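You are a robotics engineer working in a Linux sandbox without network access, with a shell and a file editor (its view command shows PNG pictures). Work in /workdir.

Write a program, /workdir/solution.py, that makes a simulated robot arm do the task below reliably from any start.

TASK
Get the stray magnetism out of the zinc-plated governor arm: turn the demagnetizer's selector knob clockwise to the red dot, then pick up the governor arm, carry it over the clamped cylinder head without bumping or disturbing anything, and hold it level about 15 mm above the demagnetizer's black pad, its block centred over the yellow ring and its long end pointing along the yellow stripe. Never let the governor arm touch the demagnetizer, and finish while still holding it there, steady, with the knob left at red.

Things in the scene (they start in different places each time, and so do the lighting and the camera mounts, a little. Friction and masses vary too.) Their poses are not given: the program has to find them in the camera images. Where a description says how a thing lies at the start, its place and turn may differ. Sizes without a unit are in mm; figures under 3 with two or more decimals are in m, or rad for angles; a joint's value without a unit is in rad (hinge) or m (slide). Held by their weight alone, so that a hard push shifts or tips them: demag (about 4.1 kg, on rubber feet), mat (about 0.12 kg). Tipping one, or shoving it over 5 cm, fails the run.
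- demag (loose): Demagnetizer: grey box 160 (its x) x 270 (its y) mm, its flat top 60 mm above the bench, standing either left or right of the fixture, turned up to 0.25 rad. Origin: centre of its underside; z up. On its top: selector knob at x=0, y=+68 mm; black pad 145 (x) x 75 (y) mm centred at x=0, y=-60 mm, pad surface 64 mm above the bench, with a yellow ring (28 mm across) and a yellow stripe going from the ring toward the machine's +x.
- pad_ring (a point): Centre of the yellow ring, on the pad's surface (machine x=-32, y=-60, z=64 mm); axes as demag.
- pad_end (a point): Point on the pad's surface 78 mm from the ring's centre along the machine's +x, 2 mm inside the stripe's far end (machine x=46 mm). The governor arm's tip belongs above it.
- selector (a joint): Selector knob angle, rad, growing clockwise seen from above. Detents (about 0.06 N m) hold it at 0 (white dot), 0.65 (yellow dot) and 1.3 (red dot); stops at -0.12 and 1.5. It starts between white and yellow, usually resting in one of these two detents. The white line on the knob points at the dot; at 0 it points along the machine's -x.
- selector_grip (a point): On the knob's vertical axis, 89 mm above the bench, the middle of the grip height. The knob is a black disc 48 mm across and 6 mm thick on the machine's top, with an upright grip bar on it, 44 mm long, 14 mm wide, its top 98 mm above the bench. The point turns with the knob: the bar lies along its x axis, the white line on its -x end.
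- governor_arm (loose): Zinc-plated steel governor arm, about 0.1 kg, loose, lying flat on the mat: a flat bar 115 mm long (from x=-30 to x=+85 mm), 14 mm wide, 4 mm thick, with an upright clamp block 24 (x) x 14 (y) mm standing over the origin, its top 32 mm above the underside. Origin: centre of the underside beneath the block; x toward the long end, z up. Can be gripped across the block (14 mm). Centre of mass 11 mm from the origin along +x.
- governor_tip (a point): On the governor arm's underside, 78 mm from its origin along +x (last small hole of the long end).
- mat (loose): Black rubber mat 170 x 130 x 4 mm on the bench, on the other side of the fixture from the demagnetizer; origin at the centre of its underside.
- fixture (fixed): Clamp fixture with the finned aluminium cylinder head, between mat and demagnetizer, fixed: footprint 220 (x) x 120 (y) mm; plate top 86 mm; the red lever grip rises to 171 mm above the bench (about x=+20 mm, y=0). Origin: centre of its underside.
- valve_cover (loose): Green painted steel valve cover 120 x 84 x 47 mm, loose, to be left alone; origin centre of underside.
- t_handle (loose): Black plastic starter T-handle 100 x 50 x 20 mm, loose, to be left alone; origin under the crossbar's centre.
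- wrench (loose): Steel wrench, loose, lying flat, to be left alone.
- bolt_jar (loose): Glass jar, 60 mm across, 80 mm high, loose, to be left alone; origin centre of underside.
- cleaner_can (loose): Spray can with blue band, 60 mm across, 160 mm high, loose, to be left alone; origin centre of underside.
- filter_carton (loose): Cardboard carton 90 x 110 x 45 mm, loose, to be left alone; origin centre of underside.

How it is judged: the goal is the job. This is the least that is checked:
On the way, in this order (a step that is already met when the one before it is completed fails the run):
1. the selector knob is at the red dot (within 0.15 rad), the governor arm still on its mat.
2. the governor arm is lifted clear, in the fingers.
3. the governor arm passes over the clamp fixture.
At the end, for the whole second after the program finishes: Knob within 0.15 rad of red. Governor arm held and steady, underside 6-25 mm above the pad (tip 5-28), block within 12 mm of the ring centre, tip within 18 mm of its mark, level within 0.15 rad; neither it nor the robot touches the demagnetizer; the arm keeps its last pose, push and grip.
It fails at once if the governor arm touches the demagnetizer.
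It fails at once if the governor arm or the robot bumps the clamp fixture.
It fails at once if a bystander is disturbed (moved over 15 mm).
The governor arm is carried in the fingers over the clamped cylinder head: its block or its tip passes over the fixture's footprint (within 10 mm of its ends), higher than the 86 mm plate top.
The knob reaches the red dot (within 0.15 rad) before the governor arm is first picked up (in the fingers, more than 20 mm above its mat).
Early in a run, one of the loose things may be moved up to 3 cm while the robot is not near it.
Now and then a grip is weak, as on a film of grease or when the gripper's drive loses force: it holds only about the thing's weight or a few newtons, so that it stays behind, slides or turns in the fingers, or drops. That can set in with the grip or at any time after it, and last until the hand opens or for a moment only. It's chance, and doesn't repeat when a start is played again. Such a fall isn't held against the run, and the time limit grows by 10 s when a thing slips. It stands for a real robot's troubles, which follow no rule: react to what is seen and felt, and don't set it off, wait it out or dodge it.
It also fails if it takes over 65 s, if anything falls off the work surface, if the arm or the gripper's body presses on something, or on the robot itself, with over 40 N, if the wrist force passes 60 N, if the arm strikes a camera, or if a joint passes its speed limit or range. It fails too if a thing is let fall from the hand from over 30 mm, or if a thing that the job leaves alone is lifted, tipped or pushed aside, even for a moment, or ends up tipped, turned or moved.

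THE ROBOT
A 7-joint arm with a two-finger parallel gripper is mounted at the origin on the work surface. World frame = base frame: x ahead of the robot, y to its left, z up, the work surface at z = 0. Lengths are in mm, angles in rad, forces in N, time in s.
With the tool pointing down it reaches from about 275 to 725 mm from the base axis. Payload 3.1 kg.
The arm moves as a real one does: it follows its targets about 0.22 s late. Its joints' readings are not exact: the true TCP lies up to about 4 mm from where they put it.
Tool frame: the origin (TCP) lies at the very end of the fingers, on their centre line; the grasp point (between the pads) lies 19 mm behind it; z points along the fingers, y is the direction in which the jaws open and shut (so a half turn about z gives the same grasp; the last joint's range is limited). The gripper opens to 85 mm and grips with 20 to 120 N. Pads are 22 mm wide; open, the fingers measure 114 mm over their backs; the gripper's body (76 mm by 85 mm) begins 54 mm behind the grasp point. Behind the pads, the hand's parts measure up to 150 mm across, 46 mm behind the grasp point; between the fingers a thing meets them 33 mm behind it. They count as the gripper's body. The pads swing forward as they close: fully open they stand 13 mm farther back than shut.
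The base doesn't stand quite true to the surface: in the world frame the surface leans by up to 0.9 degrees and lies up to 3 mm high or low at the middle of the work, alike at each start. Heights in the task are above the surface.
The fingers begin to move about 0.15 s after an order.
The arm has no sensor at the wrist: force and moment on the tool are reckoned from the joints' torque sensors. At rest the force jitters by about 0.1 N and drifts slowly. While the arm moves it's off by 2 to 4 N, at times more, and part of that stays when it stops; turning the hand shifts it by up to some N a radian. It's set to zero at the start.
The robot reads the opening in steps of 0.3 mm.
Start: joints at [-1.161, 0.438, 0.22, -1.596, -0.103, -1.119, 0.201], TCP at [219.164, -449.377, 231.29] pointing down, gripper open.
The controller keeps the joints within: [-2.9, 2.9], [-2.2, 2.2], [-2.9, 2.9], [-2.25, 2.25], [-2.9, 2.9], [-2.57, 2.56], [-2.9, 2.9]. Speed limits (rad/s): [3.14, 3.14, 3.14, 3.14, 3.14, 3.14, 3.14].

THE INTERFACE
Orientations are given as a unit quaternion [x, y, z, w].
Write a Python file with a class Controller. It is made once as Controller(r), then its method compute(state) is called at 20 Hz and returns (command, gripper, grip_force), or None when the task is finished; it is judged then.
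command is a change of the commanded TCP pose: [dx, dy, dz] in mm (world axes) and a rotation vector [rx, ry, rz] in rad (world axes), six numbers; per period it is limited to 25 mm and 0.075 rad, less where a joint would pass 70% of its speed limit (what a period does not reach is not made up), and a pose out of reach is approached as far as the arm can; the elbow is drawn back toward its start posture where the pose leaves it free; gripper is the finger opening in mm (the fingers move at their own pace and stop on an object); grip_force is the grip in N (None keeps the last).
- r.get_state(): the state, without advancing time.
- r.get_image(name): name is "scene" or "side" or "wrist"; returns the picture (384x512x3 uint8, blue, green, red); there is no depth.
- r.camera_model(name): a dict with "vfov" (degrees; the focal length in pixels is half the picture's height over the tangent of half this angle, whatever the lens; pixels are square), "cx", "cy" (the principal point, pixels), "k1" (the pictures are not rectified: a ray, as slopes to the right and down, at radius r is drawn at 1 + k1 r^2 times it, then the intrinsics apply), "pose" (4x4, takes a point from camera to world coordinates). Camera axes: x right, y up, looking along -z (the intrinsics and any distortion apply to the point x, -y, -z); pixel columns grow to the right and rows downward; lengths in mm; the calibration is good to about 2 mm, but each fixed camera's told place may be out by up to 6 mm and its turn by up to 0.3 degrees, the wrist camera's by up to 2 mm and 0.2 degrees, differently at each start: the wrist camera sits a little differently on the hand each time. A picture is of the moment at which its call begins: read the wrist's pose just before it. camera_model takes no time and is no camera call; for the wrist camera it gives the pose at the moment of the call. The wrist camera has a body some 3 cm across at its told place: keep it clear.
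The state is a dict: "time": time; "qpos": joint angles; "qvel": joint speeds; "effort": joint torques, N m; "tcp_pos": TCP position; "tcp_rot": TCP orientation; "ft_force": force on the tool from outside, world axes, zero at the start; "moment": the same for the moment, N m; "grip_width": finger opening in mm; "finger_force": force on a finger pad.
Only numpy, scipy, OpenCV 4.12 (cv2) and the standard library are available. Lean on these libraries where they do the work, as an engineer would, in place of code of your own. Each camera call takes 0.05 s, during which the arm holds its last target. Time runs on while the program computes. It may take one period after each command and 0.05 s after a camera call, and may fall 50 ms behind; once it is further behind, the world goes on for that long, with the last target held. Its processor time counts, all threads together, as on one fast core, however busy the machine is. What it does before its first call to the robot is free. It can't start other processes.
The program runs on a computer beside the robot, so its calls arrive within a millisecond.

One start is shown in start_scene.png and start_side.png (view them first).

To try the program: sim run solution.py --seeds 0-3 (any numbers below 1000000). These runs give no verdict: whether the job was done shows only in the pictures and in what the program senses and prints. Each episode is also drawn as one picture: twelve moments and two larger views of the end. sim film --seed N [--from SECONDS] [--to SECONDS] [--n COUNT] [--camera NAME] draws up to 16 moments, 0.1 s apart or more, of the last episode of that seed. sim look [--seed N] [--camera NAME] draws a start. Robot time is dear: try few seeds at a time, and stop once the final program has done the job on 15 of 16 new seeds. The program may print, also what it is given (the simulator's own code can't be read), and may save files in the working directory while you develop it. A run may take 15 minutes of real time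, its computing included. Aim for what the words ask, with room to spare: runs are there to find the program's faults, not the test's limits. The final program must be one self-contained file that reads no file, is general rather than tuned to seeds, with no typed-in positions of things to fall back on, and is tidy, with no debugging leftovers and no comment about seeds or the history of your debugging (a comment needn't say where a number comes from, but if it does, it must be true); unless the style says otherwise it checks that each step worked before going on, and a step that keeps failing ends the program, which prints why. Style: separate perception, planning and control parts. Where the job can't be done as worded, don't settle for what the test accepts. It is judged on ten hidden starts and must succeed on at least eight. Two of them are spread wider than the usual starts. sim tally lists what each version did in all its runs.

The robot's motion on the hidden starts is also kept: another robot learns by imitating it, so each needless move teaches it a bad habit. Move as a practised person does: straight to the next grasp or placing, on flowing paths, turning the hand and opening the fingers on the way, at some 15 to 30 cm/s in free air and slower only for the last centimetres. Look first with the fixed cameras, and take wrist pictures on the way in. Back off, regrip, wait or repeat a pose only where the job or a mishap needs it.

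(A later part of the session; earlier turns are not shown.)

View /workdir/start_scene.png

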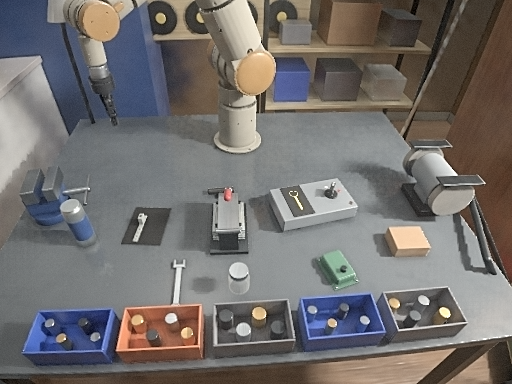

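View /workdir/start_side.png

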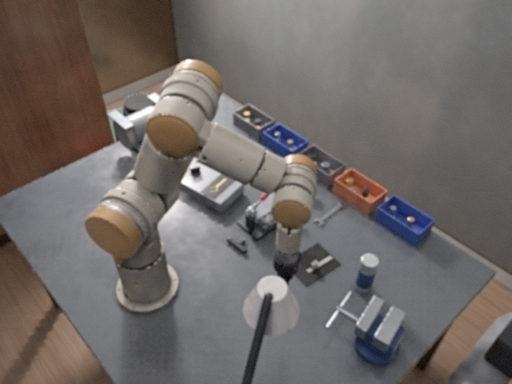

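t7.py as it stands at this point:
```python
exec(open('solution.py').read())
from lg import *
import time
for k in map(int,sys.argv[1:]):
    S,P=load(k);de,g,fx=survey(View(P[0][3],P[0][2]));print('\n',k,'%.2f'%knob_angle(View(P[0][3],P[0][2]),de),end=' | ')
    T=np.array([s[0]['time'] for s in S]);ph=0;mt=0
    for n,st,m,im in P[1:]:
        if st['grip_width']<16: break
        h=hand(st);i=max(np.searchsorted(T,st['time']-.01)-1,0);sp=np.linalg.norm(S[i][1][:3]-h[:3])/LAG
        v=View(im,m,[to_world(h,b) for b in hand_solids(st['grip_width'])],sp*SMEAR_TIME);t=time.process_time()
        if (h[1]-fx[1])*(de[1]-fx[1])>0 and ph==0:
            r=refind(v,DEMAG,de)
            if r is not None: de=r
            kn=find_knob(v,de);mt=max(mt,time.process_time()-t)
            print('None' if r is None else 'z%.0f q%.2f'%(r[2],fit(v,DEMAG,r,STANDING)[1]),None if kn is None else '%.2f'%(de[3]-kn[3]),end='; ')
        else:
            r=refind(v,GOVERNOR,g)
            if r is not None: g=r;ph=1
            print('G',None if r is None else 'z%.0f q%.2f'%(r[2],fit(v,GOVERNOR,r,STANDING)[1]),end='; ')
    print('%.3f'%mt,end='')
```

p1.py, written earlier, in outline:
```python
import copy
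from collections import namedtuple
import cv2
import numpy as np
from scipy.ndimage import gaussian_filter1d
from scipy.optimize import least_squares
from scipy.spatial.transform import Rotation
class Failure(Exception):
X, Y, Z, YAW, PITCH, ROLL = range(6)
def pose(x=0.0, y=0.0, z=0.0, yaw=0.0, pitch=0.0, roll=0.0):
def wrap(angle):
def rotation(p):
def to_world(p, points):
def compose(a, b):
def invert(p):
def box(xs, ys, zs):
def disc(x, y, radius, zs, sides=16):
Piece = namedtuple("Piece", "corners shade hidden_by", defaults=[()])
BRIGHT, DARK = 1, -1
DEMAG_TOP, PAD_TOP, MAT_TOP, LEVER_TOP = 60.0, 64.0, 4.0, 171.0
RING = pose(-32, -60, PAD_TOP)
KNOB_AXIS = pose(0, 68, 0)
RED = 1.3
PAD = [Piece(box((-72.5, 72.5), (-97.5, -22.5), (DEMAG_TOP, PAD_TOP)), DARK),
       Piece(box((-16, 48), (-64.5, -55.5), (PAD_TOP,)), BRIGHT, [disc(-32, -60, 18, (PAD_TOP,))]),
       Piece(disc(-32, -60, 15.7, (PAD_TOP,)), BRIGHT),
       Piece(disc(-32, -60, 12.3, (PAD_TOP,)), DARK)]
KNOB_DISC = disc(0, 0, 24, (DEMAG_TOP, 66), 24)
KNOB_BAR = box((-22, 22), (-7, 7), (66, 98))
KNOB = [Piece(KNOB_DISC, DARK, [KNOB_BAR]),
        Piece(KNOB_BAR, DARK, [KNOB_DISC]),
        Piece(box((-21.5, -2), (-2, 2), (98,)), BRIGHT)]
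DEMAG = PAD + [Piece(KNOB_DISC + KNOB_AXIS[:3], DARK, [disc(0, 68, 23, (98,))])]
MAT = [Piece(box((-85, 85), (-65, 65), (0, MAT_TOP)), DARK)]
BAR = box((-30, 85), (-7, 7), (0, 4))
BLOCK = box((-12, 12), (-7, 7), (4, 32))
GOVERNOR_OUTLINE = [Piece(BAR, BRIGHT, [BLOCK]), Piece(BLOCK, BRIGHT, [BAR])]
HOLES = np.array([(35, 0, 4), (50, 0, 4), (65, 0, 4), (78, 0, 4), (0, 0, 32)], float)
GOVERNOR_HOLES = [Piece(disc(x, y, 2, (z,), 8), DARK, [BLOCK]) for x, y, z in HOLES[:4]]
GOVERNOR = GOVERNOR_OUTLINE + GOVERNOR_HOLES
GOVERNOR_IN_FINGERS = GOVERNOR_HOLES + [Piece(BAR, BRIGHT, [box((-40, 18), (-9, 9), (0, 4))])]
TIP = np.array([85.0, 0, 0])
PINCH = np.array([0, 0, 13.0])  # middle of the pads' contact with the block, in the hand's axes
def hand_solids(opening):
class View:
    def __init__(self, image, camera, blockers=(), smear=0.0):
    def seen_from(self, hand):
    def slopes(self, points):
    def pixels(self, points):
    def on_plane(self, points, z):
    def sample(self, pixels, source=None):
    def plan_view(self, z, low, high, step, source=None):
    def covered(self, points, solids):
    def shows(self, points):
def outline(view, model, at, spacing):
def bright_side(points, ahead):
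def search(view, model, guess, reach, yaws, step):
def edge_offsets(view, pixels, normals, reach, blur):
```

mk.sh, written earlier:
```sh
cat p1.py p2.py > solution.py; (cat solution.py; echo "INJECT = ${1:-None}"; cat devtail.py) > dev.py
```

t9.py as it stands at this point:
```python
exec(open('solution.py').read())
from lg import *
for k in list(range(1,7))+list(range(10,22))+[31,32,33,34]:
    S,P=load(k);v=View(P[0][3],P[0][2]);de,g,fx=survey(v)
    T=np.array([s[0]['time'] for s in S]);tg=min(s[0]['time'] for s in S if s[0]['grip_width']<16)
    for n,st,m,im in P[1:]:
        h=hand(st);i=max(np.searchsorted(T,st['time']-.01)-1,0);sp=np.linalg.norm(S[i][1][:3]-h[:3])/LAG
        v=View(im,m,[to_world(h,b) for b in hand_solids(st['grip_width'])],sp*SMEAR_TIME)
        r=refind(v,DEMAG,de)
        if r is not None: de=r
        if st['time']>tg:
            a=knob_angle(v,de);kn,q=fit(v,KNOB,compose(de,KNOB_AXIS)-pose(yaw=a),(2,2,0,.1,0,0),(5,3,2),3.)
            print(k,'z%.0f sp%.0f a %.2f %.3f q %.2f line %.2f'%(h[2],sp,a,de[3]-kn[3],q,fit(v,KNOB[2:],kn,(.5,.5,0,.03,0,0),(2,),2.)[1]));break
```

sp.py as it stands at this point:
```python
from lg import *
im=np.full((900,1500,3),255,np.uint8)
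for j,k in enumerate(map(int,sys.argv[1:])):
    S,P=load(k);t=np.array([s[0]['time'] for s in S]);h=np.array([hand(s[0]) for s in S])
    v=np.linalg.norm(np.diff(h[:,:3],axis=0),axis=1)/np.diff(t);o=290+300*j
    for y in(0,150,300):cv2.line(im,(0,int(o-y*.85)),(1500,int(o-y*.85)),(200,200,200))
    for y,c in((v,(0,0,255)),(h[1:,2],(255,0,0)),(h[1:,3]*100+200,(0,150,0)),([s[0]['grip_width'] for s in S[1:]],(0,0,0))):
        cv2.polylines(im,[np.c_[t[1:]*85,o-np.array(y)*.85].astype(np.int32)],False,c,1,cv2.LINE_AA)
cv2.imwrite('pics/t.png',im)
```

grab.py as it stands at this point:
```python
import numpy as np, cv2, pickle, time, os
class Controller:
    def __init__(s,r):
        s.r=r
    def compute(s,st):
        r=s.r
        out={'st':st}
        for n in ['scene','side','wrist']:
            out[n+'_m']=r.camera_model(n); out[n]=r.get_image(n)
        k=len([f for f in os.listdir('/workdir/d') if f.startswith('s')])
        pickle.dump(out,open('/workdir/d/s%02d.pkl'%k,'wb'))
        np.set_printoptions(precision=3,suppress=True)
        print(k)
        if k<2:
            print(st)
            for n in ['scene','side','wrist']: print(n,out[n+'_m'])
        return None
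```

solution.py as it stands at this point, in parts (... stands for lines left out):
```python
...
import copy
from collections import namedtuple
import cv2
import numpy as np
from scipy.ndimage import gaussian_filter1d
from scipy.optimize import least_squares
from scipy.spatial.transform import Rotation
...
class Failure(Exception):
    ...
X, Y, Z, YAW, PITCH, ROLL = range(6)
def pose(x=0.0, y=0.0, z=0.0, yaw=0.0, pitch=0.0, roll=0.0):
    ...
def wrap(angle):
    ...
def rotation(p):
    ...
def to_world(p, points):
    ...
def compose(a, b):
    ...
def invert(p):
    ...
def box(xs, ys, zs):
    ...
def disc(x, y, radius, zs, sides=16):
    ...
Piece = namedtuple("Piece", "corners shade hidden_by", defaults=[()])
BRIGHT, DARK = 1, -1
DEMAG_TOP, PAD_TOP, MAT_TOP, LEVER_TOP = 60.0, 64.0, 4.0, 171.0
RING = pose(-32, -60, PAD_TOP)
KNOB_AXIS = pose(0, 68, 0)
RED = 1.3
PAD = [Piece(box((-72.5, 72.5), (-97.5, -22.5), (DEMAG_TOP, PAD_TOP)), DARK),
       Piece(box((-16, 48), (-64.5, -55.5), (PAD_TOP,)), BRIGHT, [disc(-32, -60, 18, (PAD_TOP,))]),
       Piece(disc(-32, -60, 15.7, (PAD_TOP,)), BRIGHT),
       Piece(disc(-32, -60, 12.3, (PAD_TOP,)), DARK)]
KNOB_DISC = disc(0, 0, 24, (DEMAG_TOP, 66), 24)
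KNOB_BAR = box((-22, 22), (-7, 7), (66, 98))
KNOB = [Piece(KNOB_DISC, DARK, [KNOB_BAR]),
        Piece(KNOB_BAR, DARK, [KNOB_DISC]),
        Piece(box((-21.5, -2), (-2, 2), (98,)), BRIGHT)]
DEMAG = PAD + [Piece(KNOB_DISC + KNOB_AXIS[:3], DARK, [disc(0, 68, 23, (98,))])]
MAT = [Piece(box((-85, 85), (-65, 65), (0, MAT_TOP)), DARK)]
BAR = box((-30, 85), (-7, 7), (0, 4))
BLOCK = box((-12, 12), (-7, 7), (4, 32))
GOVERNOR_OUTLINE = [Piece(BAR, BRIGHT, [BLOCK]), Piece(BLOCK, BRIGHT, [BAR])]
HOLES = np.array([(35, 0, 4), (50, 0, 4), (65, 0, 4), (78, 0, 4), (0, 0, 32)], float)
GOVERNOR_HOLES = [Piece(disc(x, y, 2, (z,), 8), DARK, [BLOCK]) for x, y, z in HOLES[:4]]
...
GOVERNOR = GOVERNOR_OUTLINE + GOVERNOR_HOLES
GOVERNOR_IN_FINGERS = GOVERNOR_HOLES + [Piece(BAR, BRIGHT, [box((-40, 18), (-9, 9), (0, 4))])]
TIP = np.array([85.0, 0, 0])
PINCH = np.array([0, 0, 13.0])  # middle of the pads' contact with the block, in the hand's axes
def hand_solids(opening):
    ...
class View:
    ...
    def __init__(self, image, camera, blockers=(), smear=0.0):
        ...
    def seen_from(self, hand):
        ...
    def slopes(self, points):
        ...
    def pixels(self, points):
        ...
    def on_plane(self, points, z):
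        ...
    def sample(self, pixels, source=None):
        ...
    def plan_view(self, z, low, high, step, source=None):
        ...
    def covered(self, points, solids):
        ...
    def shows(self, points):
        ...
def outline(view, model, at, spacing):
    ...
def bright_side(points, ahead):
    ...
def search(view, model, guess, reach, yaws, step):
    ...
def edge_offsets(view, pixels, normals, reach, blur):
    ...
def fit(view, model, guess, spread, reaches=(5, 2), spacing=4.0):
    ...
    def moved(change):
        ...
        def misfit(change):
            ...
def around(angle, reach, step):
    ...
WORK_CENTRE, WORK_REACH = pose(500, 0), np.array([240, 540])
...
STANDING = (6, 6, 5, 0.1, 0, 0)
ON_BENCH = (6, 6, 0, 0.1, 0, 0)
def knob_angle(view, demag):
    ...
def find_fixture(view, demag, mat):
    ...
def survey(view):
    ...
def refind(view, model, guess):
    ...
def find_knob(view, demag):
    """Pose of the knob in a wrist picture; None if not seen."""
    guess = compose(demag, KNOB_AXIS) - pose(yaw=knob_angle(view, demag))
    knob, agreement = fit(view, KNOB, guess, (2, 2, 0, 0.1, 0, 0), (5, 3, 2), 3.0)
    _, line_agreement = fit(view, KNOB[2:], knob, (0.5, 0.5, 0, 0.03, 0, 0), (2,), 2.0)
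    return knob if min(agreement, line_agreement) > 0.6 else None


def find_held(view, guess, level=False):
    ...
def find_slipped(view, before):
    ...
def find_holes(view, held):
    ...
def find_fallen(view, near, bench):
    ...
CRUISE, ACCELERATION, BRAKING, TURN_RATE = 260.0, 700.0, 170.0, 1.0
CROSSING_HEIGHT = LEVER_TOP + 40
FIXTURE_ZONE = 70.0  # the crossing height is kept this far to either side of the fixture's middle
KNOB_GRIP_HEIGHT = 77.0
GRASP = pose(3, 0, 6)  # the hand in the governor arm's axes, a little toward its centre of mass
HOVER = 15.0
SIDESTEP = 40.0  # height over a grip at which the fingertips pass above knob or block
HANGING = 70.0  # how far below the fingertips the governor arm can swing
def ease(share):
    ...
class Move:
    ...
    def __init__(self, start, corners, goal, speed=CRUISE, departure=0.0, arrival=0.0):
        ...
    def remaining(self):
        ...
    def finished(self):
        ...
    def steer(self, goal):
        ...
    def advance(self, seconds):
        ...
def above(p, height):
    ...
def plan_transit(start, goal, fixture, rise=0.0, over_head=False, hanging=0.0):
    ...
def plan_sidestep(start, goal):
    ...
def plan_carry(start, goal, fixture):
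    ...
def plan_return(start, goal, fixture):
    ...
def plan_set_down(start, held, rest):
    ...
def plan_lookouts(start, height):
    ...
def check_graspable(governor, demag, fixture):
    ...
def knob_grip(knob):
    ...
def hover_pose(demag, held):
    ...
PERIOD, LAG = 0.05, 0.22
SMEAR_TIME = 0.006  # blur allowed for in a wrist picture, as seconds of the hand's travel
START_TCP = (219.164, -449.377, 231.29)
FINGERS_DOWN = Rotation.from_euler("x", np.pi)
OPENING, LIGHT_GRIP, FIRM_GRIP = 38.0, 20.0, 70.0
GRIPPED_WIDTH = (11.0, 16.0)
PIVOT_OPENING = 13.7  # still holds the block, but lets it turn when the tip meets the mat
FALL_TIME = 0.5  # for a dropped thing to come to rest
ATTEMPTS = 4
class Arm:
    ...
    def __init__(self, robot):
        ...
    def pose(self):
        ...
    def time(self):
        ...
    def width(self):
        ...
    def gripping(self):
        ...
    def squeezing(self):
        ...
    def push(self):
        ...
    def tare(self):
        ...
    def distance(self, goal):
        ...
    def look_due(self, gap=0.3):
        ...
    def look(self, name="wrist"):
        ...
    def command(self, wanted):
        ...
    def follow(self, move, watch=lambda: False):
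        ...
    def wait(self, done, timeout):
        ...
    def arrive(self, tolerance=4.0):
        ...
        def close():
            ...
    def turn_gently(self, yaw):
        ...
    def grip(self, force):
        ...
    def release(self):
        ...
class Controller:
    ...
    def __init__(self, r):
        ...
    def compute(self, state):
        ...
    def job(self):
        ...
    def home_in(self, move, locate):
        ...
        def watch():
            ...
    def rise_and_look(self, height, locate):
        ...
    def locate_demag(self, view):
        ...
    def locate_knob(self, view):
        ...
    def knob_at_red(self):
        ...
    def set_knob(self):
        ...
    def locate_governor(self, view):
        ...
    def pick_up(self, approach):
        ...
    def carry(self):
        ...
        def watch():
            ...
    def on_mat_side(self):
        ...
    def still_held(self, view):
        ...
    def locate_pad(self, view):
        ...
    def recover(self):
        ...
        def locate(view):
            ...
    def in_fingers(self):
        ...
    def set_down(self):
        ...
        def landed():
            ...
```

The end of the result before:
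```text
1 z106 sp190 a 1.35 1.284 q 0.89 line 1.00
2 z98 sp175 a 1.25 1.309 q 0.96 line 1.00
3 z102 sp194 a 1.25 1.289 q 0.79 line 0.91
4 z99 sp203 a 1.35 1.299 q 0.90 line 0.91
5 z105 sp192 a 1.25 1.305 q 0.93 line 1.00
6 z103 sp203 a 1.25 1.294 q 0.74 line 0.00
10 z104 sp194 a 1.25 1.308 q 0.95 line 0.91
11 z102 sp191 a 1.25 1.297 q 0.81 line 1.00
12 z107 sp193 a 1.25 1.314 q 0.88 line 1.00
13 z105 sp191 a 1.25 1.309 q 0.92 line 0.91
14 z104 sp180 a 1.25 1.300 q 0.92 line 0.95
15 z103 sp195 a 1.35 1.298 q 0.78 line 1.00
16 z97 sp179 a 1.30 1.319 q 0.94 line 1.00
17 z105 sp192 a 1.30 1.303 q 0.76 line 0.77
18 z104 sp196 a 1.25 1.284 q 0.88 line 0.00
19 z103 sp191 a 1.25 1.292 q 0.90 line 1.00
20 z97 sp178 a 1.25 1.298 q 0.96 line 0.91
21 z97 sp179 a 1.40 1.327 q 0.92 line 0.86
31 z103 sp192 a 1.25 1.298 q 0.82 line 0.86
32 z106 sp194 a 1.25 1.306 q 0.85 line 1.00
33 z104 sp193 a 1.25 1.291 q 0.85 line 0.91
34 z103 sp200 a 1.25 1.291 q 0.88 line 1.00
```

```bash
cd /workdir; sed -i 's/(0.5, 0.5, 0, 0.03, 0, 0), (2,), 2.0)/(1.5, 1.5, 0, 0.05, 0, 0), (2,), 2.0)/' p1.py; sed -i 's/(.5,.5,0,.03,0,0)/(1.5,1.5,0,.05,0,0)/' t9.py; sh mk.sh; python3 t9.py | awk '{printf $NF" "}'; echo; python3 t7.py 11 14 15 18; echo; sed -n '/^# -* planning/,$p' solution.py; awk 'length>100' solution.py; python3 -m pyflakes solution.py
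```

```text
1.00 1.00 0.91 0.91 1.00 0.95 0.91 1.00 1.00 0.91 0.95 1.00 1.00 0.77 1.00 1.00 0.91 0.86 0.86 1.00 0.91 1.00 

 11 0.10 | z0 q0.81 None; z2 q0.78 0.07; z2 q0.67 None; z2 q0.95 0.05; z3 q0.94 0.02; z3 q0.98 0.02; z3 q0.94 1.30; G z4 q0.97; G z8 q0.97; G z7 q0.89; G z6 q1.00; 0.040
 14 0.55 | z0 q0.85 None; z3 q0.86 0.70; z3 q0.90 0.69; z3 q0.90 0.69; z3 q0.87 0.68; z4 q0.92 0.68; z4 q0.95 1.30; G z4 q1.00; G z5 q1.00; G z6 q1.00; G z6 q0.99; G z6 q1.00; 0.038
 15 0.65 | z0 q0.68 0.81; None None; None None; z2 q0.80 0.67; z3 q0.94 0.66; z2 q0.98 0.67; z2 q0.91 1.30; G z4 q0.91; G z7 q0.96; G z7 q0.88; G z7 q1.00; 0.039
 18 0.60 | z0 q0.86 0.75; z3 q0.87 0.72; z3 q0.82 None; z3 q0.86 None; z4 q0.76 0.67; z3 q0.95 0.67; z3 q0.99 1.28; G z4 q1.00; G z9 q1.00; G z9 q1.00; G z9 q1.00; 0.040
# ------------------------------------------------------------------ planning

CRUISE, ACCELERATION, BRAKING, TURN_RATE = 260.0, 700.0, 170.0, 1.0
CROSSING_HEIGHT = LEVER_TOP + 40
FIXTURE_ZONE = 70.0  # the crossing height is kept this far to either side of the fixture's middle
KNOB_GRIP_HEIGHT = 77.0
GRASP = pose(3, 0, 6)  # the hand in the governor arm's axes, a little toward its centre of mass
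HOVER = 15.0
SIDESTEP = 40.0  # height over a grip at which the fingertips pass above knob or block
HANGING = 70.0  # how far below the fingertips the governor arm can swing


def ease(share):
    share = np.clip(share, 0, 1)
    return share * share * (3 - 2 * share)


class Move:
    """A timed path of the hand through rounded corners, whose goal can be steered on the way."""

    def __init__(self, start, corners, goal, speed=CRUISE, departure=0.0, arrival=0.0):
        """The hand does not turn over the first `departure` and the last `arrival` mm."""
        points = np.array([start[:3], *corners, goal[:3]])
        along = np.r_[0, np.cumsum(np.linalg.norm(np.diff(points, axis=0), axis=1) + 1e-3)]
        count = max(int(along[-1] / 2), 30)
        line = np.column_stack([np.interp(np.linspace(0, along[-1], count), along, p)
                                for p in points.T])
        padded = np.pad(line, ((40, 40), (0, 0)), "reflect", reflect_type="odd")
        line = gaussian_filter1d(padded, 10, axis=0)[40:-40]
        steps = np.linalg.norm(np.diff(line, axis=0), axis=1) + 1e-4
        done = np.r_[0, np.cumsum(steps)]
        left = done[-1] - done
        stopping = BRAKING * np.minimum(left, 45) + ACCELERATION * np.maximum(left - 45, 0)
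        pace = np.minimum(speed, np.sqrt(2 * np.minimum(ACCELERATION * done, stopping)))
        times = np.r_[0, np.cumsum(2 * steps / (pace[:-1] + pace[1:]))]

        straight = np.minimum([departure, arrival], done[-1] * 0.45)
        first, last = np.interp([straight[0], done[-1] - straight[1]], done, times)
        turn = goal[3:] - start[3:]
        share = np.clip((times - first) / (last - first), 0, 1)
        self.times = times + share * max(1.5 * np.abs(turn).max() / TURN_RATE - (last - first), 0)
        self.poses = np.c_[line, start[3:] + ease(share)[:, None] * turn]
        self.left = left
        self.clock = 0.0
        self.corrections = []
        self.goal = goal.copy()

    @property
    def remaining(self):
        return np.interp(self.clock, self.times, self.left)

    @property
    def finished(self):
        return self.clock >= max([self.times[-1]] + [t + span for t, span, _ in self.corrections])

    def steer(self, goal):
        """Blend over to a new goal, soon enough that the last stretch stays straight."""
        change = goal - self.goal
        least = max(0.3, np.linalg.norm(change[:3]) / 80, 1.5 * np.abs(change[3:]).max() / TURN_RATE)
        spare = np.interp(-30, -self.left, self.times) - self.clock
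        if 0 < spare < least and np.linalg.norm(change[:2]) > 5:
            ahead = np.clip(self.times - self.clock, 0, spare)
            self.times = self.times + ahead * (least / spare - 1)
        self.corrections.append((self.clock, max(least, min(spare, 0.8)), change))
        self.goal = goal.copy()

    def advance(self, seconds):
        self.clock += seconds
        base = np.array([np.interp(self.clock, self.times, p) for p in self.poses.T])
        return base + sum(change * ease((self.clock - t) / span)
                          for t, span, change in self.corrections)


def above(p, height):
    return p[:3] + [0, 0, height]


def plan_transit(start, goal, fixture, rise=0.0, over_head=False, hanging=0.0):
    """Lift off by `rise`, clear the fixture if it is in the way, and come down on the goal.

    With `over_head` the path is bent, if need be, to cross above the cylinder head.
    `hanging` is extra height for a load that hangs below the fingers.
    """
    corners = [above(start, rise)] if rise else []
    side = np.sign(goal[Y] - fixture[Y])
    before = (fixture[Y] - start[Y]) * side
    if before > -FIXTURE_ZONE:
        crossing = start[:2] + (goal - start)[:2] * max(before, 0) / abs(goal[Y] - start[Y])
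        if over_head:
            crossing[X] = np.clip(crossing[X], fixture[X] - 70, fixture[X] + 45)
        for end in (start, goal) if before > FIXTURE_ZONE else (goal,):
            share = min(FIXTURE_ZONE / abs(end[Y] - crossing[Y]), 1)
            corners.append([*(crossing + share * (end[:2] - crossing)), CROSSING_HEIGHT + hanging])
    return Move(start, corners + [above(goal, 70)], goal, departure=rise / 2, arrival=50)


def plan_sidestep(start, goal):
    """Move across to over the goal at the present height, then down."""
    return Move(start, [[goal[X], goal[Y], start[Z]]], goal, arrival=25)


def plan_carry(start, goal, fixture):
    if np.linalg.norm((goal - start)[:2]) < 60:
        return Move(start, [above(start, HOVER + 10)], goal, departure=15)
    return plan_transit(start, goal, fixture, 70, over_head=True)


def plan_return(start, goal, fixture):
    """The way back to the mat with a load that may swing down in the fingers."""
    if (start[Y] - fixture[Y]) * np.sign(goal[Y] - fixture[Y]) > FIXTURE_ZONE:
        return Move(start, [], goal)
    rise = max(CROSSING_HEIGHT - start[Z], 0) + 20
    return plan_transit(start, goal, fixture, rise, hanging=HANGING)


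def plan_set_down(start, held, rest):
    """Bring the governor arm flat just over `rest`: tip first, then swinging down around it."""
    pinched = to_world(invert(held), PINCH)
    tip = to_world(rest, TIP) + [0, 0, 5]
    arc = [to_world(pose(*tip, rest[YAW], pitch), pinched - TIP) - PINCH
           for pitch in np.linspace(max(held[PITCH], 0), 0, 6)]
    arc[-1][Z] = max(arc[-1][Z], rest[Z] + GRASP[Z])
    return Move(start, [p for p in arc[:-1] if p[Z] < start[Z]], pose(*arc[-1], rest[YAW]), 120)


def plan_lookouts(start, height):
    """Two places to look from: straight up, then higher and drawn back toward the base."""
    first = pose(start[X], start[Y], max(height, start[Z]), start[YAW])
    radius = np.linalg.norm(start[:2])
    return first, pose(*(start[:2] * max(radius - 110, 300) / radius), first[Z] + 80, start[YAW])


def check_graspable(governor, demag, fixture):
    """Refuse a fallen governor arm that the hand cannot take from above."""
    by_fixture = np.abs(governor - fixture)
    by_demag = compose(invert(demag), governor)
    if by_fixture[X] < 150 and by_fixture[Y] < 120:
        raise Failure("the governor arm lies too close to the fixture")
    if abs(by_demag[X]) < 120 and abs(by_demag[Y]) < 190 and by_demag[Z] < DEMAG_TOP / 2:
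        raise Failure("the governor arm lies too close to the demagnetizer's side")
    if abs(governor[YAW] - np.arctan2(governor[Y], governor[X])) > 2.6:
        raise Failure("the governor arm points where the wrist cannot turn")


def knob_grip(knob):
    return knob + pose(z=KNOB_GRIP_HEIGHT)


def hover_pose(demag, held):
    """The hand pose that puts the held governor arm level over the ring."""
    return compose(compose(demag, RING + pose(z=HOVER)), invert(held))


# ------------------------------------------------------------------- control

PERIOD, LAG = 0.05, 0.22
SMEAR_TIME = 0.006  # blur allowed for in a wrist picture, as seconds of the hand's travel
START_TCP = (219.164, -449.377, 231.29)
FINGERS_DOWN = Rotation.from_euler("x", np.pi)
OPENING, LIGHT_GRIP, FIRM_GRIP = 38.0, 20.0, 70.0
GRIPPED_WIDTH = (11.0, 16.0)
PIVOT_OPENING = 13.7  # still holds the block, but lets it turn when the tip meets the mat
FALL_TIME = 0.5  # for a dropped thing to come to rest
ATTEMPTS = 4


class Arm:
    """Keeps track of the commanded pose and turns moves into commands, one a period."""

    def __init__(self, robot):
        self.robot = robot
        self.state = robot.get_state()
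        self.target = pose(*START_TCP, self.pose[YAW])
        self.opening, self.force = OPENING, LIGHT_GRIP
        self.last_look = -np.inf
        self.free_force = np.zeros(3)

    @property
    def pose(self):
        turn = Rotation.from_quat(self.state["tcp_rot"]) * FINGERS_DOWN
        return np.r_[self.state["tcp_pos"], turn.as_euler("ZYX")]

    @property
    def time(self):
        return self.state["time"]

    @property
    def width(self):
        return self.state["grip_width"]

    @property
    def gripping(self):
        return GRIPPED_WIDTH[0] < self.width < GRIPPED_WIDTH[1]

    @property
    def squeezing(self):
        return self.state["finger_force"] > self.force / 2

    @property
    def push(self):
        """Force on the hand since the last tare."""
        return self.state["ft_force"] - self.free_force

    def tare(self):
        self.free_force = np.array(self.state["ft_force"])

    def distance(self, goal):
        return np.linalg.norm(self.state["tcp_pos"] - goal[:3])

    def look_due(self, gap=0.3):
        return self.time - self.last_look > gap - PERIOD / 2

    def look(self, name="wrist"):
        self.state = self.robot.get_state()
        self.last_look = self.time
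        camera = self.robot.camera_model(name)
        hand = self.pose
        blockers = [to_world(hand, solid) for solid in hand_solids(self.width)]
        speed = self.distance(self.target) / LAG
        return View(self.robot.get_image(name), camera, blockers, speed * SMEAR_TIME)

    def command(self, wanted):
        """The step toward the wanted pose, kept within what one period can do."""
        step = wanted - self.target
        step /= max(1, np.linalg.norm(step[:3]) / 22, np.linalg.norm(step[3:]) / 0.07)
        turn = rotation(self.target + step) * rotation(self.target).inv()
        self.target = self.target + step
        return [*step[:3], *turn.as_rotvec()], self.opening, self.force

    def follow(self, move, watch=lambda: False):
        """Run a move until watch() is true; returns whether it ran to its end.

        Time spent on pictures is made up gently over the next periods.
        """
        begun = self.robot.get_state()["time"] - move.clock
        while not move.finished or np.abs(self.target - move.advance(0)).max() > 1e-3:
            if watch():
                return False
            behind = self.robot.get_state()["time"] - begun - move.clock
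            begun += max(behind - 2 * PERIOD, 0)
            yield self.command(move.advance(PERIOD + np.clip(behind, 0, PERIOD / 3)))
        return True

    def wait(self, done, timeout):
        """Hold still until done() or the timeout; returns whether done() came true."""
        end = self.time + timeout
        while not done():
            if self.time >= end:
                return False
            yield self.command(self.target)
        return True

    def arrive(self, tolerance=4.0):
        """Let the arm catch up with its target, and make up what the controller fell short."""
        def close():
            return (self.distance(self.target) < tolerance
                    and np.abs(wrap(self.pose - self.target)[3:]).max() < 0.03)

        for _ in range(2):
            if (yield from self.wait(close, 0.8)):
                return
            goal, shortfall = self.target, self.target - self.pose
            shortfall[3:] = wrap(shortfall[3:])
            if np.linalg.norm(self.state["ft_force"]) > 20:
                raise Failure("the hand is blocked on its way")
            self.target = goal - shortfall
            yield from self.follow(Move(self.target, [], goal))
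        if not (yield from self.wait(close, 0.8)):
            raise Failure("the hand cannot reach its goal")

    def turn_gently(self, yaw):
        """Turn the hand about its own axis, giving way to the push of what it holds."""
        move = Move(self.target, [], np.r_[self.target[:3], yaw, 0, 0])
        give = np.zeros(6)
        end = self.time + move.times[-1] + 0.8
        while self.time < end and not (move.finished and abs(self.pose[YAW] - yaw) < 0.025):
            give[:3] = np.clip(give[:3] + 0.012 * (self.push - np.clip(self.push, -2, 2)), -4, 4)
            yield self.command(move.advance(PERIOD) + give)

    def grip(self, force):
        """Close the fingers; returns whether they hold a thing of the right width firmly."""
        self.opening, self.force = 0.0, force
        self.tare()
        yield from self.wait(lambda: self.width < GRIPPED_WIDTH[1] and self.squeezing, 0.9)
        return self.gripping and self.squeezing

    def release(self):
        self.opening = OPENING
        yield from self.wait(lambda: self.width > GRIPPED_WIDTH[1], 0.8)


class Controller:
    """The job, step by step; each step is a generator that yields one command a period."""

    def __init__(self, r):
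        self.arm = Arm(r)
        self.demag = self.knob = self.governor = self.fixture = None
        self.demag_heights, self.selector = [], []
        self.rest = None  # where the governor arm lay on its mat
        self.held = self.holes = None  # how it sits in the fingers: pose, and pixels of its holes
        self.slips, self.pad_seen = 0, False
        self.steps = self.job()

    def compute(self, state):
        self.arm.state = state
        try:
            return next(self.steps, None)
        except Failure as failure:
            print(f"Stopped: {failure}.")
            return None

    def job(self):
        view = self.arm.look("scene")
        self.demag, self.governor, self.fixture = survey(view)
        self.selector = [knob_angle(view, self.demag)]
        self.knob = compose(self.demag, KNOB_AXIS) - pose(yaw=self.selector[0])
        approach = yield from self.set_knob()
        for _ in range(ATTEMPTS):
            if (yield from self.pick_up(approach)) and (yield from self.carry()):
                print("Done: the knob is at red and the governor arm is held over the pad.")
                return
            approach = yield from self.recover()
        raise Failure("the governor arm keeps slipping out of the grip")

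    def home_in(self, move, locate):
        """Come down on a thing, steering by the goal that locate(view) finds in wrist pictures.

        The last picture is taken just before the fingers reach it, in case it was moved.
        Returns whether the hand is in place.
        """
        arm = self.arm

        def watch():
            nonlocal goal, confirmed
            if confirmed:
                return arm.push[Z] > 15
            gap = arm.pose - move.goal
            last = gap[Z] < 32 or (gap[Z] < 52 and np.linalg.norm(gap[:2]) < 14)
            if last or (gap[Z] > 68 and move.remaining < 240 and arm.look_due()):
                goal = locate(arm.look())
                if last and (goal is None or np.linalg.norm((goal - move.goal)[:2]) > 5):
                    return True
                if goal is not None:
                    move.steer(goal)
                confirmed = last
                arm.tare()
            return False

        for _ in range(ATTEMPTS):
            goal, confirmed = None, False
            if (yield from arm.follow(move, watch)):
                yield from arm.arrive()
                return True
            yield arm.command(np.r_[arm.target[:2], move.goal[Z] + SIDESTEP, arm.target[3:]])
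            if confirmed or goal is None:
                goal = yield from self.rise_and_look(move.goal[Z] + 60, locate)
            if goal is None:
                break
            move = plan_sidestep(arm.target, goal)
        return False

    def rise_and_look(self, height, locate):
        """What locate(view) finds from the given height or, failing that, from further off."""
        arm = self.arm
        for lookout in plan_lookouts(arm.target, height):
            yield from arm.follow(Move(arm.target, [], lookout))
            yield from arm.arrive(15.0)
            found = locate(arm.look())
            if found is not None:
                return found
        return None

    # The knob.

    def locate_demag(self, view):
        """Update the demagnetizer's pose; shadows blur its height, so that is a median."""
        demag = refind(view, DEMAG, self.demag)
        if demag is not None:
            if demag[Z] != self.demag[Z]:
                self.demag_heights.append(demag[Z])
                demag[Z] = np.median(self.demag_heights)
            self.demag = demag
        return demag is not None

    def locate_knob(self, view):
        """Update the knob's pose, its angle a median of the readings since it was last touched."""
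        demag_seen = self.locate_demag(view)
        knob = find_knob(view, self.demag)
        if knob is not None:
            self.selector.append(self.demag[YAW] - knob[YAW])
        elif demag_seen and self.selector:
            knob = compose(self.demag, KNOB_AXIS)
        else:
            return None
        self.knob = pose(*knob[:3], self.demag[YAW] - np.median(self.selector))
        return knob_grip(self.knob)

    def knob_at_red(self):
        return abs(self.demag[YAW] - self.knob[YAW] - RED) < 0.1

    def set_knob(self):
        """Turn the knob to red and check it while leaving; returns the move then under way."""
        arm = self.arm
        for _ in range(ATTEMPTS):
            approach = plan_transit(arm.target, knob_grip(self.knob), self.fixture)
            if not (yield from self.home_in(approach, self.locate_knob)):
                raise Failure("the hand cannot get onto the knob")
            self.selector = []
            yield from arm.grip(LIGHT_GRIP)
            turned = arm.width > GRIPPED_WIDTH[0]
            if turned:
                yield from arm.turn_gently(self.demag[YAW] - RED)
            yield from arm.release()
            height, grasp = arm.target[Z], compose(self.governor, GRASP)
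            if turned:
                onward = plan_transit(arm.target, grasp, self.fixture, 55)
                yield from arm.follow(onward, lambda: arm.pose[Z] > height + 15)
                if self.locate_knob(arm.look()) is not None and self.knob_at_red():
                    return onward
            if (yield from self.rise_and_look(height + 60, self.locate_knob)) is None:
                raise Failure("the wrist camera does not find the knob")
            if self.knob_at_red():
                return plan_transit(arm.target, grasp, self.fixture)
            print("The knob is not at red: turning it again.")
        raise Failure("the knob does not stay at the red dot")

    # The governor arm.

    def locate_governor(self, view):
        governor = refind(view, GOVERNOR, self.governor)
        if governor is None:
            return None
        self.governor = governor
        return compose(governor, GRASP)

    def pick_up(self, approach):
        """Grip the block and note how it sits in the fingers; returns whether that worked."""
        arm = self.arm
        self.held = None
        if not (yield from self.home_in(approach, self.locate_governor)):
            return False
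        if self.rest is None:
            self.rest = self.governor
        if not (yield from arm.grip(FIRM_GRIP)):
            return False
        view = arm.look().seen_from(arm.pose)
        self.held = find_held(view, invert(GRASP), level=True)
        self.holes = None if self.held is None else find_holes(view, self.held)
        return self.holes is not None

    def carry(self):
        """Take the governor arm over the fixture to the pad; returns whether it is held there."""
        arm = self.arm
        move = plan_carry(arm.target, hover_pose(self.demag, self.held), self.fixture)
        self.slips, self.pad_seen = 0, False

        def watch():
            near = arm.distance(move.goal) < 250
            if not arm.gripping or (not arm.squeezing and self.on_mat_side()):
                return True
            if not arm.look_due(0.3 if near or move.clock < 1 or not arm.squeezing else 0.5):
                return False
            view = arm.look()
            if not self.still_held(view):
                return True
            if near:
                self.locate_pad(view)
                if move.remaining > 10:
                    move.steer(hover_pose(self.demag, self.held))
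            return False

        if not (yield from arm.follow(move, watch)):
            return False
        for _ in range(ATTEMPTS):
            yield from arm.arrive(2.0)
            slips = self.slips
            view = arm.look()
            if not (arm.gripping and self.still_held(view)):
                return False
            self.locate_pad(view)
            if not self.pad_seen:
                raise Failure("the wrist camera does not find the pad")
            goal = hover_pose(self.demag, self.held)
            if self.slips == slips and arm.distance(goal) < 4:
                return True
            yield from arm.follow(Move(arm.target, [], goal))
        return False

    def on_mat_side(self):
        return (self.arm.pose[Y] - self.fixture[Y]) * np.sign(self.rest[Y] - self.fixture[Y]) > 120

    def still_held(self, view):
        """Whether the governor arm sits well enough in the fingers to go on.

        A small slip far from the mat is noted, so that the hand can make up for it.
        """
        view = view.seen_from(self.arm.pose)
        holes = find_holes(view, self.held)
        if holes is not None and np.abs(holes - self.holes).max() < 1.2:
            return True
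        held = find_held(view, self.held)
        if held is None or holes is None:
            return False
        self.held, self.holes = held, holes
        self.slips += 1
        slide = np.linalg.norm(to_world(held, PINCH + GRASP[:3]) - PINCH)
        return self.slips < 3 and abs(held[PITCH]) < 0.25 and slide < 6 and not self.on_mat_side()

    def locate_pad(self, view):
        load = compose(self.arm.pose, self.held)
        view.blockers.append(to_world(load, BAR * [1.03, 1.3, 1]))
        self.pad_seen |= self.locate_demag(view)

    # Mishaps.

    def recover(self):
        """Free the hand and find the governor arm anew; returns the move to grip it again."""
        arm = self.arm
        print(f"The grip failed at {arm.time:.1f} s: taking the governor arm again.")
        if self.held is not None and self.in_fingers():
            yield from self.set_down()
        if arm.target[Z] > self.governor[Z] + 70:
            arm.opening = OPENING
            yield from arm.wait(lambda: False, FALL_TIME)
        yield from arm.release()

        def locate(view):
            found = refind(view, GOVERNOR, self.governor)
            return find_fallen(view, arm.pose, self.demag[Z]) if found is None else found

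        found = yield from self.rise_and_look(max(self.governor[Z], arm.pose[Z] - 25) + 70, locate)
        if found is None:
            raise Failure("the governor arm has fallen on its side or out of sight")
        check_graspable(found, self.demag, self.fixture)
        self.governor = found
        return plan_transit(arm.target, compose(found, GRASP), self.fixture)

    def in_fingers(self):
        arm = self.arm
        return arm.gripping and (
            arm.state["finger_force"] > 0.3
            or find_slipped(arm.look().seen_from(arm.pose), self.held) is not None)

    def set_down(self):
        """Lay a governor arm that has slipped in the fingers back on its mat."""
        arm = self.arm
        grasp = compose(self.rest, GRASP)
        if np.linalg.norm((arm.target - grasp)[:2]) > 60:
            back = plan_return(arm.target, grasp + pose(z=HANGING + 10), self.fixture)
            if not (yield from arm.follow(back, lambda: not arm.gripping)):
                return
        yield from arm.arrive(10.0)
        held = find_slipped(arm.look().seen_from(arm.pose), self.held)
        held = self.held if held is None else held
        lowering = plan_set_down(arm.target, held, self.rest)
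        if held[PITCH] > 0.2:
            arm.opening = PIVOT_OPENING
        arm.tare()

        def landed():
            return not arm.gripping or arm.push[Z] > 14

        if lowering.goal[Z] < arm.pose[Z] and (yield from arm.follow(lowering, landed)):
            yield from arm.wait(lambda: landed() or arm.distance(arm.target) < 6, 0.5)
        least = max(0.3, np.linalg.norm(change[:3]) / 80, 1.5 * np.abs(change[3:]).max() / TURN_RATE)
```

```bash
cd /workdir; python3 - <<'E'
s=open('p2.py').read()
s=s.replace('''        least = max(0.3, np.linalg.norm(change[:3]) / 80, 1.5 * np.abs(change[3:]).max() / TURN_RATE)
''','''        least = max(0.3, np.linalg.norm(change[:3]) / 80, turning_time(change[3:]))
''').replace("max(1.5 * np.abs(turn).max() / TURN_RATE - (last - first), 0)","max(turning_time(turn) - (last - first), 0)")
s=s.replace('''class Move:''','''def turning_time(angles):
    return 1.5 * np.abs(angles).max() / TURN_RATE


class Move:''')
s=s.replace('''    corners = [above(start, rise)] if rise else []
''','''    if not rise and np.linalg.norm((goal - start)[:2]) < 40:
        return plan_sidestep(start, goal)
    corners = [above(start, rise)] if rise else []
''')
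s=s.replace("return Move(start, [[goal[X], goal[Y], start[Z]]], goal, arrival=25)","return Move(start, [[goal[X], goal[Y], start[Z]]], goal, arrival=SIDESTEP)")
s=s.replace('''            last = gap[Z] < 32 or (gap[Z] < 52 and np.linalg.norm(gap[:2]) < 14)
            if last or (gap[Z] > 68 and move.remaining < 240 and arm.look_due()):''','''            last = gap[Z] < 32 or (gap[Z] < 52 and np.linalg.norm(gap[:2]) < 14)
            if move.remaining < 240 and (last or (gap[Z] > 68 and arm.look_due())):''')
s=s.replace('''            if demag[Z] != self.demag[Z]:
''','''            height_measured = demag[Z] != self.demag[Z]
            if height_measured:
''')
s=s.replace('''        if self.rest is None:
            self.rest = self.governor
''','''        if (self.governor[Y] - self.fixture[Y]) * (self.demag[Y] - self.fixture[Y]) < 0:
            self.rest = self.governor
''').replace("# where the governor arm lay on its mat","# where the governor arm last lay on the mat's side of the fixture")
s=s.replace("Lay a governor arm that has slipped in the fingers back on its mat.","Lay a governor arm that has slipped in the fingers back where it lay.")
s=s.replace('''            yield from arm.arrive(2.0)
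''','''            yield from arm.arrive(2.5)
            yield from arm.wait(lambda: arm.at_rest, 0.6)
''')
s=s.replace('''    @property
    def push(self):''','''    @property
    def at_rest(self):
        return np.abs(self.state["qvel"]).max() < 0.01

    @property
    def push(self):''')
s=s.replace('''def plan_carry(start, goal, fixture):
''','''def plan_carry(start, goal, fixture):
    """The way to the pad: over the cylinder head, or straight up if the load fell on the pad."""
''')
open('p2.py','w').write(s)
E
sh mk.sh; rm d/s*.pkl; sed -i "s#k=len(\[f for f in os.listdir('/workdir/d') if f.startswith('s')\])#k=int(abs(out['scene_m']['pose'][0][3])*1e4)%1000000#; s/\['scene','side','wrist'\]:$/['scene']:/" grab.py; sim run grab.py --seeds 100-123 | tail -1; cat > t1.py <<'E'
import p1,pickle,glob,numpy as np,cv2
from p1 import *
np.set_printoptions(precision=2,suppress=True,linewidth=170)
of=p1.fit;os_=p1.search
def f(*a,**k):
    r=of(*a,**k);print(' f%.2f'%r[1],end='');return r
def s(*a,**k):
    r=os_(*a,**k);print(' s%.2f'%r[1],end='');return r
p1.fit=f;p1.search=s;ims=[]
for fn in sorted(glob.glob('d/s*.pkl')):
    d=pickle.load(open(fn,'rb'));v=View(d['scene'],d['scene_m'])
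    try: de,g,fx=survey(v)
    except Failure as e: print(e);continue
    k=compose(de,KNOB_AXIS);print('',de[:4],g[:4],fx[:2],'%.2f r %.0f'%(knob_angle(v,de),np.hypot(*k[:2])))
    im=d['scene'].copy()
    for P in (to_world(de,RING[:3]),k[:3]+[0,0,98],to_world(g,[0,0,32]),to_world(g,TIP),fx[:3]+[0,0,153]): cv2.circle(im,tuple(int(x+.5) for x in v.pixels(P)),2,(0,255,0),-1)
    ims.append(im[130:300])
cv2.imwrite('pics/t.png',np.vstack([np.hstack(ims[i:i+4]) for i in range(0,len(ims)//4*4,4)]))
E
python3 t1.py
```

View /workdir/pics/t.png

```text
24 run
 s0.63 f0.99 s0.75 f0.99 s0.84 f1.00 [451.11 297.37   0.    -0.2 ] [ 458.98 -256.96    4.     -0.03] [548.    11.21] 0.55 r 590
 s0.64 f0.98 s0.79 f0.99 s0.85 f0.99 [ 401.9  -241.1     0.     -0.06] [403.37 385.07   4.     0.29] [488.   59.9] 0.55 r 441
 s0.65 f1.00 s0.72 f1.00 s0.80 f1.00 [ 573.86 -251.82    0.      0.2 ] [528.09 348.59   4.    -0.13] [653.    46.18] 0.10 r 590
 s0.66 f1.00 s0.71 f0.97 s0.81 f0.99 [399.66 334.41   0.     0.  ] [ 360.42 -217.01    4.      0.47] [455.    58.78] 0.05 r 567
 s0.64 f0.98 s0.70 f1.00 s0.78 f0.99 [ 462.3  -390.12    0.      0.03] [418.36 191.39   4.     0.08] [518.   -68.12] 0.10 r 562
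 s0.67 f0.99 s0.73 f0.99 s0.85 f1.00 [500.61 278.29   0.    -0.15] [ 420.84 -319.97    4.     -0.  ] [551.   -19.47] 0.05 r 617
 s0.66 f0.99 s0.71 f0.97 s0.83 f1.00 [450.92 370.31   0.    -0.21] [ 420.15 -189.58    4.     -0.18] [506.    66.23] 0.00 r 638
 s0.58 f0.90 s0.74 f0.99 s0.81 f1.00 [430.42 343.9    0.    -0.12] [ 429.71 -216.84    4.     -0.15] [494.    61.52] 0.55 r 601
 s0.63 f1.00 s0.75 f0.99 s0.85 f1.00 [534.67 280.96   0.    -0.06] [ 523.9  -302.55    4.     -0.  ] [602.   -26.61] 0.05 r 642
 s0.53 f0.96 s0.73 f0.99 s0.81 f1.00 [534.05 389.33   0.    -0.13] [ 508.17 -194.87    4.      0.24] [593.    90.68] 0.65 r 709
 s0.65 f0.99 s0.76 f0.99 s0.84 f1.00 [468.23 273.65   0.    -0.04] [ 473.02 -328.18    4.     -0.11] [548.   -19.82] 0.05 r 582
 s0.51 f0.99 s0.76 f1.00 s0.83 f1.00 [429.88 345.79   0.    -0.24] [ 399.44 -216.47    4.     -0.18] [494.    68.98] 0.65 r 607
 s0.65 f0.99 s0.70 f0.99 s0.79 f1.00 [ 440.41 -374.86    0.     -0.06] [354.91 253.61   4.    -0.02] [491.   -73.86] 0.65 r 540
 s0.62 f0.98 s0.73 f1.00 s0.79 f1.00 [ 525.47 -347.38    0.     -0.05] [543.19 256.55   4.     0.07] [623.   -64.38] 0.60 r 598
 s0.68 f0.99 s0.78 f1.00 s0.79 f1.00 [ 539.77 -242.27    0.      0.04] [492.08 359.63   4.    -0.41] [590.    76.73] 0.65 r 565
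 s0.69 f0.99 s0.69 f0.97 s0.84 f1.00 [508.75 413.87   0.     0.11] [ 467.06 -178.22    4.      0.13] [545.  123.8] 0.75 r 695
 s0.62 f0.99 s0.78 f1.00 s0.84 f1.00 [535.57 295.26   0.     0.24] [ 476.71 -300.51    4.     -0.08] [557.     2.02] 0.65 r 633
 s0.67 f1.00 s0.72 f1.00 s0.81 f1.00 [ 555.07 -277.2     0.      0.02] [563.13 290.36   4.     0.29] [611.   29.8] 0.00 r 592
 s0.63 f0.99 s0.71 f1.00 s0.82 f0.99 [ 383.22 -343.33    0.      0.22] [367.44 215.27   4.     0.16] [470.   -45.33] 0.60 r 461
 s0.72 f0.99 s0.71 f0.98 s0.83 f0.99 [ 516.44 -371.08    0.     -0.11] [446.84 235.54   4.     0.3 ] [ 566.   -100.08] 0.65 r 606
 s0.68 f0.98 s0.68 f0.97 s0.74 f0.96 [ 504.98 -288.04    0.      0.04] [462.41 332.93   4.     0.35] [512.    18.96] 0.65 r 548
 s0.67 f1.00 s0.71 f0.97 s0.80 f0.99 [ 485.94 -268.38    0.     -0.16] [479.82 318.54   4.     0.38] [551.    11.62] 0.05 r 536
 s0.68 f0.98 s0.67 f0.97 s0.78 f0.99 [ 464.5  -363.44    0.     -0.04] [417.65 222.02   4.    -0.03] [554.   -59.44] 0.65 r 553
 s0.66 f0.98 s0.74 f1.00 s0.84 f1.00 [496.38 192.16   0.     0.08] [ 483.1  -395.82    4.     -0.12] [521.   -97.26] 0.65 r 555
```

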